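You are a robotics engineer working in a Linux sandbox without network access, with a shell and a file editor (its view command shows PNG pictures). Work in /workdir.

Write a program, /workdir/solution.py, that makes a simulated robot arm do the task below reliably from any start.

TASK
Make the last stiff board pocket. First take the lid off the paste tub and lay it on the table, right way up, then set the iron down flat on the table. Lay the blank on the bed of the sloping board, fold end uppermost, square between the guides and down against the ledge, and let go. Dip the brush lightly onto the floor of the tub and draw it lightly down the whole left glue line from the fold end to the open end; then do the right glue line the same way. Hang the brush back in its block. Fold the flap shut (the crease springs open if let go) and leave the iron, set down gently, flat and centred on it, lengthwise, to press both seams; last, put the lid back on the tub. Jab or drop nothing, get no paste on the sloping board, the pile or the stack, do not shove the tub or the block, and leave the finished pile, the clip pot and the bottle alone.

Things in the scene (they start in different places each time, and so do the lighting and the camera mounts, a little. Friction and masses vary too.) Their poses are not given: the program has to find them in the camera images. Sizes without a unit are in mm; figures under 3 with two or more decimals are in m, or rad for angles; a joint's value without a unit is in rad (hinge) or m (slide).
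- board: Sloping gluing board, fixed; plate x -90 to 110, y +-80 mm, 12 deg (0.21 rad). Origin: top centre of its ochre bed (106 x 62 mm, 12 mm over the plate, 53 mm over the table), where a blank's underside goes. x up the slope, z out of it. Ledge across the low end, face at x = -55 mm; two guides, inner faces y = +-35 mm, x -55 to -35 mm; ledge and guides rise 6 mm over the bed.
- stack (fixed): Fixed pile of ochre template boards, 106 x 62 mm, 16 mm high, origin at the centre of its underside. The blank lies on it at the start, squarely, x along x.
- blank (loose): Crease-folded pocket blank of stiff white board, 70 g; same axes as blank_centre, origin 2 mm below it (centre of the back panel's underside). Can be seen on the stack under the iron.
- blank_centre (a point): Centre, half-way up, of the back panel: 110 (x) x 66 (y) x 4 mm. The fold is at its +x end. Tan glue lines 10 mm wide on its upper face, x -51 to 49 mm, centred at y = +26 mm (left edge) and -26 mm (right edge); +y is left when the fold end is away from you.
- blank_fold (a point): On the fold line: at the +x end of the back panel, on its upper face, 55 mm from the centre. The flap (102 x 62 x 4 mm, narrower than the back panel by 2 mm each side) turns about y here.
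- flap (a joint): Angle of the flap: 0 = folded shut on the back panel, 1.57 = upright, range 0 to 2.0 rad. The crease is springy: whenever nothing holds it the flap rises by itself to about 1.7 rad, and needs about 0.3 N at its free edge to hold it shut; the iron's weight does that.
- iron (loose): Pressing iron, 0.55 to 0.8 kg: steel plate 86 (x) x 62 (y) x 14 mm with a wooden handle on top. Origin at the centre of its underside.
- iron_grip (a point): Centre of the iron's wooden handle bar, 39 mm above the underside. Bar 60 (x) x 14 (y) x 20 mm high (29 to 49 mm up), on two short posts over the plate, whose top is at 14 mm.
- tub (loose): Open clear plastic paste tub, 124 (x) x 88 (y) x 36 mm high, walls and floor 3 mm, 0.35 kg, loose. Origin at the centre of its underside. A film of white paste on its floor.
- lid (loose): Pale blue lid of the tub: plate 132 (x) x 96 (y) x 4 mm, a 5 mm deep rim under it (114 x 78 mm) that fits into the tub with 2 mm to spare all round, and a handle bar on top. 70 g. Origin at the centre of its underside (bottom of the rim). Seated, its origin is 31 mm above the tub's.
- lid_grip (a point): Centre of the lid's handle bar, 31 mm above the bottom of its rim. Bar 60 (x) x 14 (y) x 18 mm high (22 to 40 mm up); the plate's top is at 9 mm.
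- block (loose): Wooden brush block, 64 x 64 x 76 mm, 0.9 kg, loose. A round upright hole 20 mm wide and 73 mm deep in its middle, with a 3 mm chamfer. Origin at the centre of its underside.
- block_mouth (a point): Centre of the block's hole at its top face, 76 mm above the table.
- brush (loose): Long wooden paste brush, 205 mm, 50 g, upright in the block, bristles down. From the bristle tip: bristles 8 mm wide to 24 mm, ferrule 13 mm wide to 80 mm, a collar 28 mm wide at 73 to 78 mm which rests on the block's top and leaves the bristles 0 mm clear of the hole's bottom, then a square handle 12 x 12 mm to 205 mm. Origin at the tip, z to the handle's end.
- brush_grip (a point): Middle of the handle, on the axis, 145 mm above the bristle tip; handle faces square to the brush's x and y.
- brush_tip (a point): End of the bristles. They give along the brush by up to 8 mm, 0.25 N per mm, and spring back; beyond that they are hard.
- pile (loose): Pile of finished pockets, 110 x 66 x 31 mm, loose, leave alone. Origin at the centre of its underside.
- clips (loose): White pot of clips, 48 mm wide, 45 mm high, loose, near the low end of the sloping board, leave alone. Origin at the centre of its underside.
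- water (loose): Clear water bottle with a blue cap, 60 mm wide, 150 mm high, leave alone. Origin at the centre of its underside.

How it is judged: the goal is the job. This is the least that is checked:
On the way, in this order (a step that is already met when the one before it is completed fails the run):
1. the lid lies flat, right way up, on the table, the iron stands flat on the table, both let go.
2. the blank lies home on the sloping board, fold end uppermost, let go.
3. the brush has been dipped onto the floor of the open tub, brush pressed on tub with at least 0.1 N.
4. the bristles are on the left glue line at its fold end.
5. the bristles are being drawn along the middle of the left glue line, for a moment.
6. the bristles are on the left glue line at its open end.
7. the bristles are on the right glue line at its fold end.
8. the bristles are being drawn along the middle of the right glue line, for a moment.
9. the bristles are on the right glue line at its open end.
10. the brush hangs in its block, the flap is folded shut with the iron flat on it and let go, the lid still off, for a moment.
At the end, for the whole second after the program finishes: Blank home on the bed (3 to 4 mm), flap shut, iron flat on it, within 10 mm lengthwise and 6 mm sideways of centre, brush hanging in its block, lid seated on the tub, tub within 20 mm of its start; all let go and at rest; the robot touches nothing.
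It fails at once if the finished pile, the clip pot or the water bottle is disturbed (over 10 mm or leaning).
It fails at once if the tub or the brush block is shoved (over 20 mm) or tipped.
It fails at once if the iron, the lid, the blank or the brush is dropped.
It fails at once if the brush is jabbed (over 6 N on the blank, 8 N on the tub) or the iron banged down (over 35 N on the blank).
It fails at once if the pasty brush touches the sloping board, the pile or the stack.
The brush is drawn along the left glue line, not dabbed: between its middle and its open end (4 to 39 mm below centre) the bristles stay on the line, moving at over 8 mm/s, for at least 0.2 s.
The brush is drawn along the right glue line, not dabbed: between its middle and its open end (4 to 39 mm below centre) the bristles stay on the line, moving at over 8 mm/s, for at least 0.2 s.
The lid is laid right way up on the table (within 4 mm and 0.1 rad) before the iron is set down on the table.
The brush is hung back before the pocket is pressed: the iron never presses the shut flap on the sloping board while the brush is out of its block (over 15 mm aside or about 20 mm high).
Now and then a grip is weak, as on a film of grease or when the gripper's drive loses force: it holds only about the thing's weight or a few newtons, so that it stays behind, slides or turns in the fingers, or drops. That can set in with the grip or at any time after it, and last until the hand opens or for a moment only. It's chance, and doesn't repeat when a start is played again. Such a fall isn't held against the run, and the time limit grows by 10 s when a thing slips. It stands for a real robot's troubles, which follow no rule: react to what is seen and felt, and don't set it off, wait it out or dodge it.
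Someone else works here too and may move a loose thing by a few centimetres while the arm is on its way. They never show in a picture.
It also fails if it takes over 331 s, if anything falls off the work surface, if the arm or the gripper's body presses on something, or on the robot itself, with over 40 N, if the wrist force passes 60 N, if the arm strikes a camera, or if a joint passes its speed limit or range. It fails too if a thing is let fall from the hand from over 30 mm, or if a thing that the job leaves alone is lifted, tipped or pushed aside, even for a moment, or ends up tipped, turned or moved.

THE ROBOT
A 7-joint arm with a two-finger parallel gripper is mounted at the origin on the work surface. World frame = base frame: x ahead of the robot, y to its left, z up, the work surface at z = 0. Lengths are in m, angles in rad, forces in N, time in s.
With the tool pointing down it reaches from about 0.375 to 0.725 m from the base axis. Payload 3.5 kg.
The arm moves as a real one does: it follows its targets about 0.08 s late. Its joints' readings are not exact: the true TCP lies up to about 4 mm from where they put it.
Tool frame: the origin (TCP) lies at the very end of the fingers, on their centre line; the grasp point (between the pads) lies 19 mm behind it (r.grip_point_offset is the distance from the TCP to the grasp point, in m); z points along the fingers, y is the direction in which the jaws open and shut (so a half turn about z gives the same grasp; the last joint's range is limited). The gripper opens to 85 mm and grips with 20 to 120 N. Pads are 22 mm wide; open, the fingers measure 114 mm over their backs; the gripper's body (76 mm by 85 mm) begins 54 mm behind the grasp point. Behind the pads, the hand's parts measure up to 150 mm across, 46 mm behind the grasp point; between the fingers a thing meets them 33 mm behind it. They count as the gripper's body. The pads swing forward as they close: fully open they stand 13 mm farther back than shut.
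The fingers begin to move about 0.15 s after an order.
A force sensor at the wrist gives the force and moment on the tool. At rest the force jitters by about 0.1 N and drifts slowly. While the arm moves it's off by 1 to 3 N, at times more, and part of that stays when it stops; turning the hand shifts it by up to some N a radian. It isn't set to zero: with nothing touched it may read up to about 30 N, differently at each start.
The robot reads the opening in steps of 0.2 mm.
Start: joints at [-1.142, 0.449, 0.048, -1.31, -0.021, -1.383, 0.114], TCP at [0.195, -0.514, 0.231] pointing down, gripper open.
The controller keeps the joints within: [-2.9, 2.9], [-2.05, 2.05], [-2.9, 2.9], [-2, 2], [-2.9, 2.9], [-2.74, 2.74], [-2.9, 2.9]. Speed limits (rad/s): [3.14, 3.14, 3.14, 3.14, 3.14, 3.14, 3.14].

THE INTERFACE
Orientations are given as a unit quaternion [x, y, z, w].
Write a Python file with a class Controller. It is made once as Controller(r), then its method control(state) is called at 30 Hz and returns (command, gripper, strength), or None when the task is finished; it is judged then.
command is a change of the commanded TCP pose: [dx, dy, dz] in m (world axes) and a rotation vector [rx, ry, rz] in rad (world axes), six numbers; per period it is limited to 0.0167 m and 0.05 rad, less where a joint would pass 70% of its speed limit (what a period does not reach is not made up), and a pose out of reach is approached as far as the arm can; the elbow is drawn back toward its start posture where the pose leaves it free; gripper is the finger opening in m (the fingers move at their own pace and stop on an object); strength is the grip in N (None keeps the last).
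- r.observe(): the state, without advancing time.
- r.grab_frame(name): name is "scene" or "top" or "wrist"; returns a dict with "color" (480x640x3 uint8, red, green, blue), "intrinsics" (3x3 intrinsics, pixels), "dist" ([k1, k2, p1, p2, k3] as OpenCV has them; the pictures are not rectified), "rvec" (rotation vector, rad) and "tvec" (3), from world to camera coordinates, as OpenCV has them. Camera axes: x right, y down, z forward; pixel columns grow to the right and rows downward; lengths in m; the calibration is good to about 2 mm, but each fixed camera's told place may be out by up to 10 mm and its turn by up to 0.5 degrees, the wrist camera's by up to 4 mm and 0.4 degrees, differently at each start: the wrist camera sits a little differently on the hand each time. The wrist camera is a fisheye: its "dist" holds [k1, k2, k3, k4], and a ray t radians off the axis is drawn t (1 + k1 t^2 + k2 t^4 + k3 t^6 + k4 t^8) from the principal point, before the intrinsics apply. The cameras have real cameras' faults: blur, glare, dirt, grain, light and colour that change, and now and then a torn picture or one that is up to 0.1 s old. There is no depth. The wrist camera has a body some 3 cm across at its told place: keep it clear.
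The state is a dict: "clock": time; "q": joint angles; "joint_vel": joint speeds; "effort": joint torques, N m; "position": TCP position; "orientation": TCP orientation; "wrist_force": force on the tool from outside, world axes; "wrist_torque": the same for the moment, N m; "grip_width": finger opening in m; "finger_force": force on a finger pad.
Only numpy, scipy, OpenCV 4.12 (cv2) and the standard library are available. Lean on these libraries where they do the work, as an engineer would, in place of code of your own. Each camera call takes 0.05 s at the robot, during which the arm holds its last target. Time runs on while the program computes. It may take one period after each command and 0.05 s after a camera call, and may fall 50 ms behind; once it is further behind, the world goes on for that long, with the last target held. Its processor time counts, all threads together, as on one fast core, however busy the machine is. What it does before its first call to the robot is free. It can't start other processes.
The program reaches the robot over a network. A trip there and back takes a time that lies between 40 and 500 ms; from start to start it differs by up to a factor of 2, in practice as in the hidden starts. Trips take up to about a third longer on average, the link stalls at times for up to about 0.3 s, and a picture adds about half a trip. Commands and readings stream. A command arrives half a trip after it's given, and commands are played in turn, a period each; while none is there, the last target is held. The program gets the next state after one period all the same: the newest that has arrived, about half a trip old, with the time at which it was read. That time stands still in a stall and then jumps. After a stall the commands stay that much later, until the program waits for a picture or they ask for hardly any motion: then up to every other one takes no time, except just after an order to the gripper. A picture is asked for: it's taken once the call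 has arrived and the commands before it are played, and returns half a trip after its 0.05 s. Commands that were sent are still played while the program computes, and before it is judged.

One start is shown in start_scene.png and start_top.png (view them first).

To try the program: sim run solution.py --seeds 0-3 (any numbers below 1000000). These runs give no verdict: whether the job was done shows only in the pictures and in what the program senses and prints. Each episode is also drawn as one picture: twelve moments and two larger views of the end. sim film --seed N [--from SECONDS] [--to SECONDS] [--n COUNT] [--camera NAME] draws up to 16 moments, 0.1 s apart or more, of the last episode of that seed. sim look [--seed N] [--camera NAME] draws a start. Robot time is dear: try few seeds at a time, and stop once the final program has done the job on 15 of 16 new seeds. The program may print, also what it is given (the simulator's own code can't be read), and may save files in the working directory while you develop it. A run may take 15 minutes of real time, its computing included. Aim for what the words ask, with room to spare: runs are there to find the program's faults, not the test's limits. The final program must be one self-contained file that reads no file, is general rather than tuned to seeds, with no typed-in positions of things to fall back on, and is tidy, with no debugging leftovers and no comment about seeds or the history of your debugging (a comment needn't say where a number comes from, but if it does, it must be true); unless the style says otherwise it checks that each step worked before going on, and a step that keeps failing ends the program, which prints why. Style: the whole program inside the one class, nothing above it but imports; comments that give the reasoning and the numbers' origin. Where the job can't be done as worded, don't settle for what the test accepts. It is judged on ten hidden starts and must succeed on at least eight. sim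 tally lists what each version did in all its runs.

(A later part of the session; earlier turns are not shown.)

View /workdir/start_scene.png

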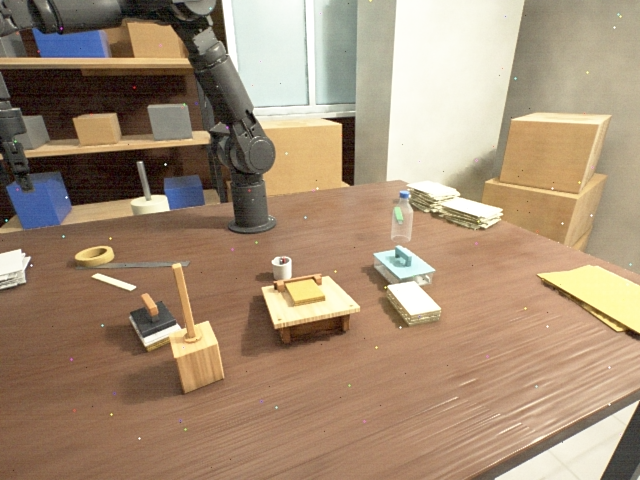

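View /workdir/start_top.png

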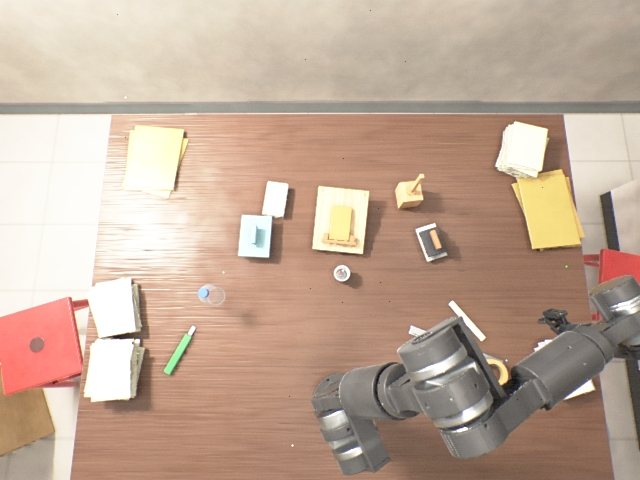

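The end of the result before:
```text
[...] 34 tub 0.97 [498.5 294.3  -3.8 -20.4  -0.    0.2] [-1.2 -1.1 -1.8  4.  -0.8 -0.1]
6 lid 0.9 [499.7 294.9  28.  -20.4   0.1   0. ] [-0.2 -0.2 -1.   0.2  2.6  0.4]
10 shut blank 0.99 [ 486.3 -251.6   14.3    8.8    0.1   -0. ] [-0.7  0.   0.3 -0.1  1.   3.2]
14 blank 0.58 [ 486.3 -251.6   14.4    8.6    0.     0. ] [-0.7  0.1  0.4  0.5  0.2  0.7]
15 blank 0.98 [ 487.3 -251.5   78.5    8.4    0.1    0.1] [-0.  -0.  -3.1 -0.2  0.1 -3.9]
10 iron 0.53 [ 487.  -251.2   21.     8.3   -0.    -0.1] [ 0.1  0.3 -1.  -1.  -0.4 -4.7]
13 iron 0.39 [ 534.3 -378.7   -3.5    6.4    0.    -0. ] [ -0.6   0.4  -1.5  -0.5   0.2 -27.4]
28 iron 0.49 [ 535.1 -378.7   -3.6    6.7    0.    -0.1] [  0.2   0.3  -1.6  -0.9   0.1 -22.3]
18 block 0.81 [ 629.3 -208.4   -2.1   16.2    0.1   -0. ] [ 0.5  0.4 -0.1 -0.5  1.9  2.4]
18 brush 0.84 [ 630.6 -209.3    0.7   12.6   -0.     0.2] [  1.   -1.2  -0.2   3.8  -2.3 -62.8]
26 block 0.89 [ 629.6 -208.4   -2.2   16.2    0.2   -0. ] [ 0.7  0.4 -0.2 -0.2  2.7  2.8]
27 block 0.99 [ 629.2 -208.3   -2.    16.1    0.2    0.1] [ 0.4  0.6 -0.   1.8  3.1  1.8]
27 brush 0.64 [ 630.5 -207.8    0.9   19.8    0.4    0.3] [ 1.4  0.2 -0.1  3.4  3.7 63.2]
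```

```bash
cd /workdir; time sim run dev/run.py --seeds 1-4
```

```text
seed 1: stopped at 61.38 s: the program stopped with an error, or used up its computing time (61.38 s, 1.56 s of it while the program computed)
  peaks (forces smoothed over 0.04 s; joint_speed as a share of its limit): {'wrist_N': 7.76, 'joint_speed': 0.21}
  printed:
    Traceback (most recent call last):
      File "/workdir/dev/run.py", line 1217, in control
        r=Inner.control(s,st)
      File "/workdir/dev/run.py", line 74, in control
        return next(self.job), self.opening, self.strength
               ~~~~^^^^^^^^^^
      File "/workdir/dev/run.py", line 1197, in make_pocket
        yield from self.attempt("set the iron on the table", self.lay_aside, "iron")
      File "/workdir/dev/run.py", line 1187, in attempt
        yield from step(*arguments)
      File "/workdir/dev/run.py", line 946, in lay_aside
        yield from self.find(name)
      File "/workdir/dev/run.py", line 747, in find
        yield from self.seek(name)
      File "/workdir/dev/run.py", line 717, in seek
        fits.append(self.refine(view, parts, T, self.ASKEW, context, (14, 10, 8, 5, 3, 2.5, 2.5))[::-1])
                    ~~~~~~~~~~~^^^^^^^^^^^^^^^^^^^^^^^^^^^^^^^^^^^^^^^^^^^^^^^^^^^^^^^^^^^^^^^^^^
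    TypeError: Controller.refine() takes from 5 to 6 positional arguments but 7 were given
    TAG 2811
      13.5 s  done: find the things
      33.6 s  done: lay the lid on the table
      57.4 s  try 1 to set the iron on the table failed: the iron does not lie flat on the table
seed 2: ran (103.65 s, 1.68 s of it while the program computed)
  peaks (forces smoothed over 0.04 s; joint_speed as a share of its limit): {'wrist_N': 40.82, 'joint_speed': 0.32}
  printed:
    TAG 694
      12.3 s  done: find the things
      30.2 s  done: lay the lid on the table
      51.7 s  done: set the iron on the table
      75.7 s  done: lay the blank on the bed
      84.7 s  try 1 to paste both lines failed: the brush has moved in the fingers
      90.9 s  try 2 to paste both lines failed: the brush caught on the way into its block
      96.7 s  try 3 to paste both lines failed: the brush caught on the way into its block
     102.1 s  try 4 to paste both lines failed: the brush caught on the way into its block
     102.1 s  stopped: could not paste both lines in 4 tries
seed 3: stopped at 62.04 s: the program stopped with an error, or used up its computing time (62.04 s, 1.12 s of it while the program computed)
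  peaks (forces smoothed over 0.04 s; joint_speed as a share of its limit): {'wrist_N': 8.12, 'joint_speed': 0.2}
  printed:
    Traceback (most recent call last):
      File "/workdir/dev/run.py", line 1217, in control
        r=Inner.control(s,st)
      File "/workdir/dev/run.py", line 74, in control
        return next(self.job), self.opening, self.strength
               ~~~~^^^^^^^^^^
      File "/workdir/dev/run.py", line 1197, in make_pocket
        yield from self.attempt("set the iron on the table", self.lay_aside, "iron")
      File "/workdir/dev/run.py", line 1187, in attempt
        yield from step(*arguments)
      File "/workdir/dev/run.py", line 946, in lay_aside
        yield from self.find(name)
      File "/workdir/dev/run.py", line 747, in find
        yield from self.seek(name)
      File "/workdir/dev/run.py", line 717, in seek
        fits.append(self.refine(view, parts, T, self.ASKEW, context, (14, 10, 8, 5, 3, 2.5, 2.5))[::-1])
                    ~~~~~~~~~~~^^^^^^^^^^^^^^^^^^^^^^^^^^^^^^^^^^^^^^^^^^^^^^^^^^^^^^^^^^^^^^^^^^
    TypeError: Controller.refine() takes from 5 to 6 positional arguments but 7 were given
    TAG 8544
      13.2 s  done: find the things
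      33.3 s  done: lay the lid on the table
      57.9 s  try 1 to set the iron on the table failed: the iron does not lie flat on the table
seed 4: ran (154.9 s, 1.89 s of it while the program computed)
  peaks (forces smoothed over 0.04 s; joint_speed as a share of its limit): {'wrist_N': 34.99, 'joint_speed': 0.32}
  printed:
    TAG 21103
      12.8 s  done: find the things
      31.4 s  done: lay the lid on the table
      54.7 s  done: set the iron on the table
      80.1 s  done: lay the blank on the bed
     130.4 s  done: paste both lines
     138.4 s  try 1 to hang up the brush failed: the brush caught on the way into its block
     143.6 s  try 2 to hang up the brush failed: the brush caught on the way into its block
     148.6 s  try 3 to hang up the brush failed: the brush caught on the way into its block
     153.3 s  try 4 to hang up the brush failed: the brush caught on the way into its block
     153.3 s  stopped: could not hang up the brush in 4 tries
seed 1 drawn, picture: /workdir/pics/film_8_1.png
seed 2 drawn, picture: /workdir/pics/film_8_2.png
seed 3 drawn, picture: /workdir/pics/film_8_3.png
seed 4 drawn, picture: /workdir/pics/film_8_4.png
4 run

real	5m37.135s
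user	0m0.066s
sys	0m0.012s
```

```bash
cd /workdir; wc -l dev/p_*.py; grep -n "    def " solution.py | awk '{print $3}' | cut -d'(' -f1 | sort | uniq -d; for t in 2811 8544; do grep -E "iron|feel" data/run_$t.txt; done; tail -n +44 data/run_694.txt; tail -n +44 data/run_21103.txt
```

```text
   10 dev/p_head.py
  333 dev/p_motion.py
  482 dev/p_task.py
   73 dev/p_top.py
  306 dev/p_vision.py
 1204 total
   0.7   v0 search iron on blank s=0.47 [ 480.  -288.    24.    -5.7    0.     0. ]
   6.7   v1 search iron on blank s=0.59 [ 482.7 -291.3   24.    -5.7    0.     0. ]
   6.7   v1 fit iron q=0.86 [ 483.1 -292.    24.    -5.9    0.    -0. ] d=[ 0.5 -0.7 -0.  -0.4  0.3 -3.2]
  31.2   feel lid travel=11.0 felt=6.25 lag=0.61 took 5.4
  41.7   v11 search iron on blank s=0.42 [ 488.8 -295.6   22.5   -5.9    0.     0. ]
  41.7   v11 fit iron q=0.58 [ 489.7 -298.    24.6   -6.1    0.    -0.1] d=[ 1.2 -2.3  2.  -1.2  0.8 -4. ]
  43.6   v12 fit iron q=0.56 [ 490.3 -298.5   25.    -6.1   -0.    -0.1] d=[ 0.7 -0.5  0.5 -1.2 -1.   1.1]
  49.7   v13 fit iron q=0.44 [ 490.2 -441.1   29.7   -6.5   -0.1   -0.1] d=[ 0.9 -0.2  0.9 -0.3 -2.3 -5.7]
  49.7   v13 fit iron q=0.39 [ 491.1 -441.1   29.1   -6.4   -2.6   -0.1] d=[-2.2 -0.2  0.2 -0.5 54.4 -3.6]
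  49.7   v13 fit iron q=0.43 [ 490.7 -441.1   29.4   -6.5   -1.7   -0.1] d=[-0.6 -0.2  0.5 -0.4 21.1 -4.8]
  49.7   v13 fit iron q=0.43 [ 489.8 -441.1   31.2   -6.5    1.5   -0. ] d=[  2.4  -0.2   2.4   0.8 -23.7  -4.9]
  49.7   v13 fit iron q=0.43 [ 490.4 -441.1   29.7   -6.5   -0.6   -0. ] d=[  1.1  -0.2   0.8  -0.1 -11.1  -5.6]
  55.0   feel iron travel=11.0 felt=3.72 lag=0.57 took 4.5
  57.4   v14 search iron s=0.30 [ 493.  -440.3    0.7  -10.7   -0.1   -0. ]
  57.4   v14 fit iron q=0.33 [ 490.3 -439.5   -0.1   -9.1   -0.1   -0. ] d=[-2.7  0.3 -0.8 -0.1  0.  28.4]
  57.4 >> try 1 to set the iron on the table failed: the iron does not lie flat on the table
  61.2   v15 search iron s=0.28 [ 484.  -437.    -1.5   -1.     0.     0. ]
  61.2   v15 fit iron q=0.34 [ 485.6 -438.    -1.7   -6.3    0.     0. ] d=[  1.7  -1.1  -0.2   0.6   0.  -93.2]
   0.7   v0 search iron on blank s=0.45 [ 500.  -304.    24.   -17.2    0.     0. ]
   6.4   v1 search iron on blank s=0.53 [ 491.2 -291.9   24.   -12.6    0.     0. ]
   6.4   v1 fit iron q=0.96 [ 494.2 -292.4   24.8  -14.9   -0.     0. ] d=[  3.    0.1   0.8   0.   -0.1 -40.2]
  30.9   feel lid travel=11.0 felt=6.05 lag=0.57 took 5.0
  41.3   v11 search iron on blank s=0.43 [ 497.8 -290.3   22.2  -14.9    0.     0. ]
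  41.3   v11 fit iron q=0.61 [ 497.5 -295.3   21.9  -15.    -0.    -0.1] d=[ 1.  -4.9 -0.2 -1.9 -0.2 -2. ]
  43.2   v12 fit iron q=0.64 [ 497.5 -295.5   22.4  -15.2   -0.    -0.1] d=[-0.  -0.2  0.5  0.4  0.2 -3.4]
  49.3   v13 fit iron q=0.75 [ 505.5 -436.2   30.3  -14.7   -0.6   -0.3] d=[  1.2  -0.1   1.7  -4.1 -10.8   7.2]
  55.5   feel iron travel=11.0 felt=6.01 lag=0.56 took 5.6
  57.9   v14 search iron s=0.32 [ 508.7 -433.    -2.   -15.    -0.1   -0. ]
  57.9   v14 fit iron q=0.34 [ 506.2 -433.9   -2.   -17.8   -0.1   -0. ] d=[ -2.2  -1.6  -0.1  -0.1   0.2 -49.8]
  57.9 >> try 1 to set the iron on the table failed: the iron does not lie flat on the table
  61.9   v15 search iron s=0.28 [ 502.1 -432.1   -1.8  -15.     0.     0. ]
  61.9   v15 fit iron q=0.43 [ 506.1 -432.9   -2.4  -16.1    0.     0. ] d=[  4.1   0.2  -0.5   0.7   0.2 -19.1]
  60.7   v17 fit blank q=0.63 [ 472.5 -266.9   82.4  -18.8    0.2   -0.1] d=[ 0.  -0.4 -0.1  0.4  1.2 -0.7]
  64.5   v18 fit blank q=0.66 [532.7 -10.5  79.9 -10.1 -11.9  -0. ] d=[0.  0.2 0.4 0.6 1.  1.8]
  64.5   v18 fit board q=0.76 [536.  -11.4  50.4 -10.2 -12.   -0. ] d=[-0.  -0.3 -0.1 -0.   0.   0. ]
  70.0   feel blank travel=13.0 felt=7.64 lag=0.42 took 5.1
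  73.5   feel blank travel=6.0 felt=3.18 lag=0.42 took 3.4
  75.7   v19 fit board q=0.71 [536.6 -11.6  51.4 -10.3 -12.   -0. ] d=[ 0.8 -0.3  0.7 -0.5  1.  -0.9]
  75.7   v19 fit blank q=0.70 [536.3 -11.5  51.2 -10.2 -12.   -0. ] d=[-0.3 -0.  -0.2  0.6  0.2  1. ]
  75.7 >> done: lay the blank on the bed
  79.3   v20 search block s=0.77 [ 643.1 -221.1   -2.5   20.8    0.     0. ]
  79.3   v20 fit block q=0.87 [ 642.6 -222.2   -2.8   20.6    0.1    0. ] d=[-0.9 -0.8 -0.3  0.3  2.  -3.3]
  79.3   v20 fit brush q=0.46 [ 642.7 -222.4    0.1   21.     0.1   -0.2] d=[ 0.  -0.2 -0.1 -3.3  0.2  6.5]
  81.3   v21 fit brush q=0.51 [ 642.8 -223.7    0.    20.6    0.2   -0.3] d=[-0.4 -1.3 -0.  -1.9  1.1 -6.3]
  84.7   v22 fit brush q=0.39 [ 642.8 -223.4   87.4   20.9    0.2    0. ] d=[-0.4 -1.1 -0.7  3.4  2.  -0.9]
  84.7   v22 fit brush q=0.60 [ 627.1 -227.7   74.1   21.     5.7   -0.2] d=[ 0.7  0.6  1.1 -1.  -2.8  0.2]
  84.7   v22 fit brush q=0.38 [ 685.8 -205.6   84.1   21.   -13.8   -0.1] d=[-2.5  0.1 -1.8  1.2  6.4 -0.7]
  84.7   v22 fit brush q=0.36 [ 620.2 -230.6   58.1   21.     8.    -0.2] d=[  3.2   0.3   0.3  -0.3 -11.9   0.2]
  84.7   v22 fit brush q=0.58 [ 628.5 -227.4   89.4   21.     5.    -0.2] d=[  3.    0.3   0.6  -0.4 -14.4   0.1]
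  84.7 >> try 1 to paste both lines failed: the brush has moved in the fingers
  87.0   v23 fit brush q=0.61 [ 643.5 -222.4   87.9   20.5   -0.     0.3] d=[ 0.5 -0.4 -0.8  3.6 -1.1 -0.4]
  87.0   v23 search block s=0.77 [ 642.6 -222.2   -2.8   25.2    0.1    0. ]
  87.0   v23 fit block q=1.00 [ 642.3 -221.8   -3.    20.7    0.3    0. ] d=[ -0.1   0.5  -0.1  -0.1   3.5 -78.3]
  88.0   force [ -0.84  -6.55 -26.58]
  90.3   feel brush travel=72.0 felt=30.08 lag=0.42 took 3.0
  90.9 >> try 2 to paste both lines failed: the brush caught on the way into its block
  92.5   v24 fit brush q=0.63 [ 643.5 -221.8   87.5   20.7    0.2    0.2] d=[ 0.4 -0.4 -0.9  4.3 -1.6 -0.6]
  92.5   v24 search block s=0.77 [ 642.3 -221.8   -3.    25.3    0.3    0. ]
  92.5   v24 fit block q=1.00 [ 642.2 -221.9   -3.2   20.7    0.5   -0. ] d=[ -0.1  -0.1  -0.2  -0.1   3.4 -80. ]
  93.5   force [ -0.75  -6.51 -26.6 ]
  96.1   feel brush travel=72.0 felt=29.47 lag=0.42 took 3.3
  96.7 >> try 3 to paste both lines failed: the brush caught on the way into its block
  98.2   v25 fit brush q=0.55 [ 643.9 -221.9   87.3   20.7    0.4    0.2] d=[ 0.7 -0.5 -0.7  3.9 -2.3 -0.5]
  98.2   v25 search block s=0.77 [ 642.2 -221.9   -3.2   25.3    0.5    0. ]
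  98.2   v25 fit block q=1.00 [ 642.1 -221.8   -3.5   20.7    0.7   -0. ] d=[ -0.1   0.2  -0.2  -0.1   2.7 -80.4]
  99.3   force [ -0.74  -6.48 -26.44]
 101.5   feel brush travel=72.0 felt=29.33 lag=0.39 took 3.1
 102.1 >> try 4 to paste both lines failed: the brush caught on the way into its block
 102.1 >> stopped: could not paste both lines in 4 tries
  64.0   v17 fit blank q=0.98 [ 502.4 -272.5   81.8  -13.7    0.1    0.1] d=[-0.  -0.5 -0.7 -0.2  0.3 -3.7]
  67.8   v18 fit blank q=1.00 [553.7   3.4  80.8  -9.9 -12.2  -0. ] d=[-0.   0.1  0.1  0.4 -0.2  0.1]
  67.8   v18 fit board q=0.89 [556.7   1.5  49.3  -9.9 -12.1  -0. ] d=[-0.  -0.6 -1.2 -0.1  0.  -0.1]
  74.0   feel blank travel=13.0 felt=8.45 lag=0.47 took 5.7
  78.0   feel blank travel=6.0 felt=2.83 lag=0.47 took 3.8
  80.1   v19 fit board q=0.62 [557.2   1.7  49.7 -10.1 -12.1  -0.1] d=[ 0.6 -0.4 -1.  -1.3  0.3 -3.6]
  80.1   v19 fit blank q=1.00 [556.9   1.8  49.9 -10.3 -12.   -0. ] d=[-0.3  0.   0.3  0.5  0.9 -3.2]
  80.1 >> done: lay the blank on the bed
  83.7   v20 search block s=0.77 [ 644.9 -199.8   -2.5   21.2    0.     0. ]
  83.7   v20 fit block q=0.84 [ 644.7 -199.3   -2.6   21.3    0.1   -0. ] d=[-0.   0.6 -0.1 -0.4  1.5  1.6]
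  83.7   v20 fit brush q=0.52 [ 645.6 -200.1    0.2   20.5   -0.     0.2] d=[  0.6  -1.1  -0.2   4.   -2.2 -13. ]
  85.7   v21 fit brush q=0.45 [ 646.1 -200.     0.    20.2    0.     0.1] d=[ 0.5 -0.  -0.2 -2.   1.1 -6.3]
  89.0   v22 fit brush q=0.48 [ 646.1 -201.2   87.7   20.5    0.1    0.4] d=[ 0.4 -1.2 -1.   4.1  2.6 -1.3]
  94.2   v23 fit brush q=0.37 [473.9 266.7  54.9 -10.1   0.1   0.2] d=[ 0.7 -1.1 -0.9  4.2  1.2 -0.3]
  94.2   v23 fit brush q=0.34 [466.5 268.9  30.1 -10.1   2.4   0.1] d=[-0.2 -0.2 -2.1  2.8 -9.8 -0.1]
  94.2   v23 fit brush q=0.42 [454.2 271.5  64.7 -10.1   6.6  -0.1] d=[-1.   0.2 -0.3 -0.2 15.   0.5]
  94.2   v23 fit brush q=0.37 [473.8 266.8  52.9 -10.1  -0.1   0.1] d=[ 0.6 -1.  -3.   3.7 -2.  -0.2]
  94.2   v23 fit brush q=0.36 [454.6 271.6  58.3 -10.1   5.9  -0.2] d=[-1.2  0.3  1.4 -1.7  1.7  0.6]
  94.2   v23 search tub s=0.62 [489.  268.1  -3.6  -1.3   0.1  -0. ]
  94.2   v23 fit tub q=0.98 [489.  268.4  -4.4  -1.4   0.2  -0. ] d=[-0.1  0.3 -0.8 -0.3  0.3 -1.1]
  96.5   force [-20.57  -1.73  -6.92]
 100.2   feel brush travel=14.0 felt=9.03 lag=0.45 took 4.5
 101.3   force [-20.76  -2.01  -6.14]
 102.6   force [-20.7   -1.71  -6.96]
 106.8   v24 fit brush q=0.63 [541.    4.   80.3 -10.2  -8.6   0.2] d=[ 0.8 -0.6 -1.1  3.6 -1.8 -1.6]
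 106.8   v24 fit board q=0.80 [556.6   2.1  49.6 -10.1 -12.1  -0.1] d=[-0.7  0.3  0.1  0.   0.   1.1]
 108.5   force [-20.75  -1.69  -6.97]
 111.8   feel brush travel=13.0 felt=8.2 lag=0.45 took 4.1
 116.2   force [-20.34  -1.88  -5.78]
 117.4   force [-20.75  -1.72  -6.87]
 118.5   v25 fit brush q=0.48 [512.   36.   62.1 -10.3  -4.3   0.3] d=[ 0.3 -1.  -1.4  4.3  6.4 -1.6]
 120.6   force [-20.78  -1.8   -7.02]
 123.4   feel brush travel=13.0 felt=7.14 lag=0.47 took 3.7
 127.8   force [-20.27  -1.96  -5.82]
 129.3   force [-20.69  -1.87  -6.96]
 130.4   v26 fit brush q=0.48 [503.5 -15.5  62.8 -10.3  -5.    0.3] d=[ 1.1 -0.9 -0.5  4.3 -6.2 -1.4]
 130.4 >> done: paste both lines
 133.4   v27 fit brush q=0.40 [ 645.9 -200.2   87.1   21.2    0.2    0.2] d=[ 0.7 -1.2 -1.   4.4  2.  -1.4]
 133.4   v27 fit brush q=0.40 [ 632.  -203.9   96.8   21.3    5.2   -0. ] d=[  4.9   0.3   0.1  -0.2 -11.5   0. ]
 133.4   v27 fit brush q=0.51 [ 639.3 -202.2   68.3   21.2    2.8    0.3] d=[ 1.5 -0.7 -4.1  5.3 -3.1 -1. ]
 133.4   v27 fit brush q=0.57 [ 638.  -202.    98.5   21.3    2.4    0. ] d=[  2.4  -0.1   2.3   0.3 -10.2  -0.2]
 133.4   v27 fit brush q=0.67 [ 632.8 -203.7   89.8   21.3    4.8   -0.1] d=[  5.2   0.2   1.2  -1.1 -18.   -0.2]
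 133.4   v27 search block s=0.77 [ 644.7 -199.3   -2.6   21.3    0.1   -0. ]
 133.4   v27 fit block q=0.89 [ 644.4 -199.3   -2.6   21.4    0.2   -0. ] d=[-0.3  0.2 -0.  -0.1  1.9  1.9]
 134.7   v28 fit brush q=0.52 [ 646.4 -198.    88.4   21.4   -0.1   -0.1] d=[ 2.3  0.5  0.3 -2.2 -5.7  0.2]
 134.7   v28 search block s=0.72 [ 644.4 -199.3   -2.6   26.     0.2   -0. ]
 134.7   v28 fit block q=1.00 [ 644.  -199.2   -2.2   21.4    0.5   -0. ] d=[ -0.3   0.2   0.4  -0.    4.8 -79.9]
 136.4   force [-20.47  -1.78  -6.83]
 138.0   feel brush travel=72.0 felt=13.59 lag=0.47 took 2.9
 138.4 >> try 1 to hang up the brush failed: the brush caught on the way into its block
 140.3   v29 fit brush q=0.59 [ 646.  -198.7   89.    21.4    0.1    0.1] d=[ 1.3 -0.2 -0.1  2.2 -6.5  0.1]
 140.3   v29 search block s=0.72 [ 644.  -199.2   -2.2   26.     0.5    0. ]
 140.3   v29 fit block q=1.00 [ 643.9 -199.2   -2.1   21.2    0.5   -0. ] d=[ -0.1   0.    0.1   0.1   1.2 -83.4]
 141.6   force [-20.55  -1.85  -6.81]
 143.1   feel brush travel=72.0 felt=14.08 lag=0.47 took 2.5
 143.6 >> try 2 to hang up the brush failed: the brush caught on the way into its block
 145.3   v30 fit brush q=0.59 [ 646.2 -198.8   89.1   21.2    0.1    0.1] d=[ 1.4 -0.2 -0.1  2.4 -7.6  0. ]
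 145.3   v30 search block s=0.72 [ 643.9 -199.2   -2.1   25.8    0.5    0. ]
 145.3   v30 fit block q=1.00 [ 643.6 -199.3   -1.9   20.7    0.7   -0. ] d=[ -0.3   0.    0.2   0.1   3.  -88.3]
 146.5   force [-20.37  -1.74  -6.79]
 148.1   feel brush travel=72.0 felt=14.11 lag=0.47 took 2.5
 148.6 >> try 3 to hang up the brush failed: the brush caught on the way into its block
 150.3   v31 fit brush q=0.61 [ 646.1 -198.3   89.3   20.7    0.3    0.1] d=[ 1.2 -0.1 -0.1  2.  -6.2  0.3]
 150.3   v31 search block s=0.72 [ 646.4 -198.3   -2.    25.3    0.7    0. ]
 150.3   v31 fit block q=1.00 [ 643.5 -199.4   -1.7   20.9    0.9   -0. ] d=[ -3.2   0.2   0.2   0.    3.5 -76.4]
 151.3   force [-20.61  -1.85  -6.77]
 152.9   feel brush travel=72.0 felt=14.21 lag=0.46 took 2.3
 153.3 >> try 4 to hang up the brush failed: the brush caught on the way into its block
 153.3 >> stopped: could not hang up the brush in 4 tries
```

```bash
cd /workdir; cat > dev/crops.py <<'E'
exec(open('dev/vt.py').read())
ims=[]
for tag,ids,u,v,h in eval(sys.argv[1]):
    d=load(tag)
    for i in ids:
        im=cv2.getRectSubPix(np.ascontiguousarray(d['frame'][i]['color'][...,::-1]),(int(1.5*h),2*h),(u+.5,v+.5))
        im=cv2.resize(im,(315,420),interpolation=cv2.INTER_CUBIC); cv2.putText(im,f"{tag} v{i}",(5,20),0,.6,(0,200,0),2); ims.append(im)
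mont(ims,6)
E
python3 dev/crops.py "[(694,[20,21,22,23],300,295,75),(21103,[20,21,22,23,24,25,27,28],300,295,75),(2811,[11,13,14],295,285,120),(8544,[11,13,14],295,285,120),(694,[11,13,14],295,285,120),(21103,[11,13,14],295,285,120)]"
```

View /workdir/m.png

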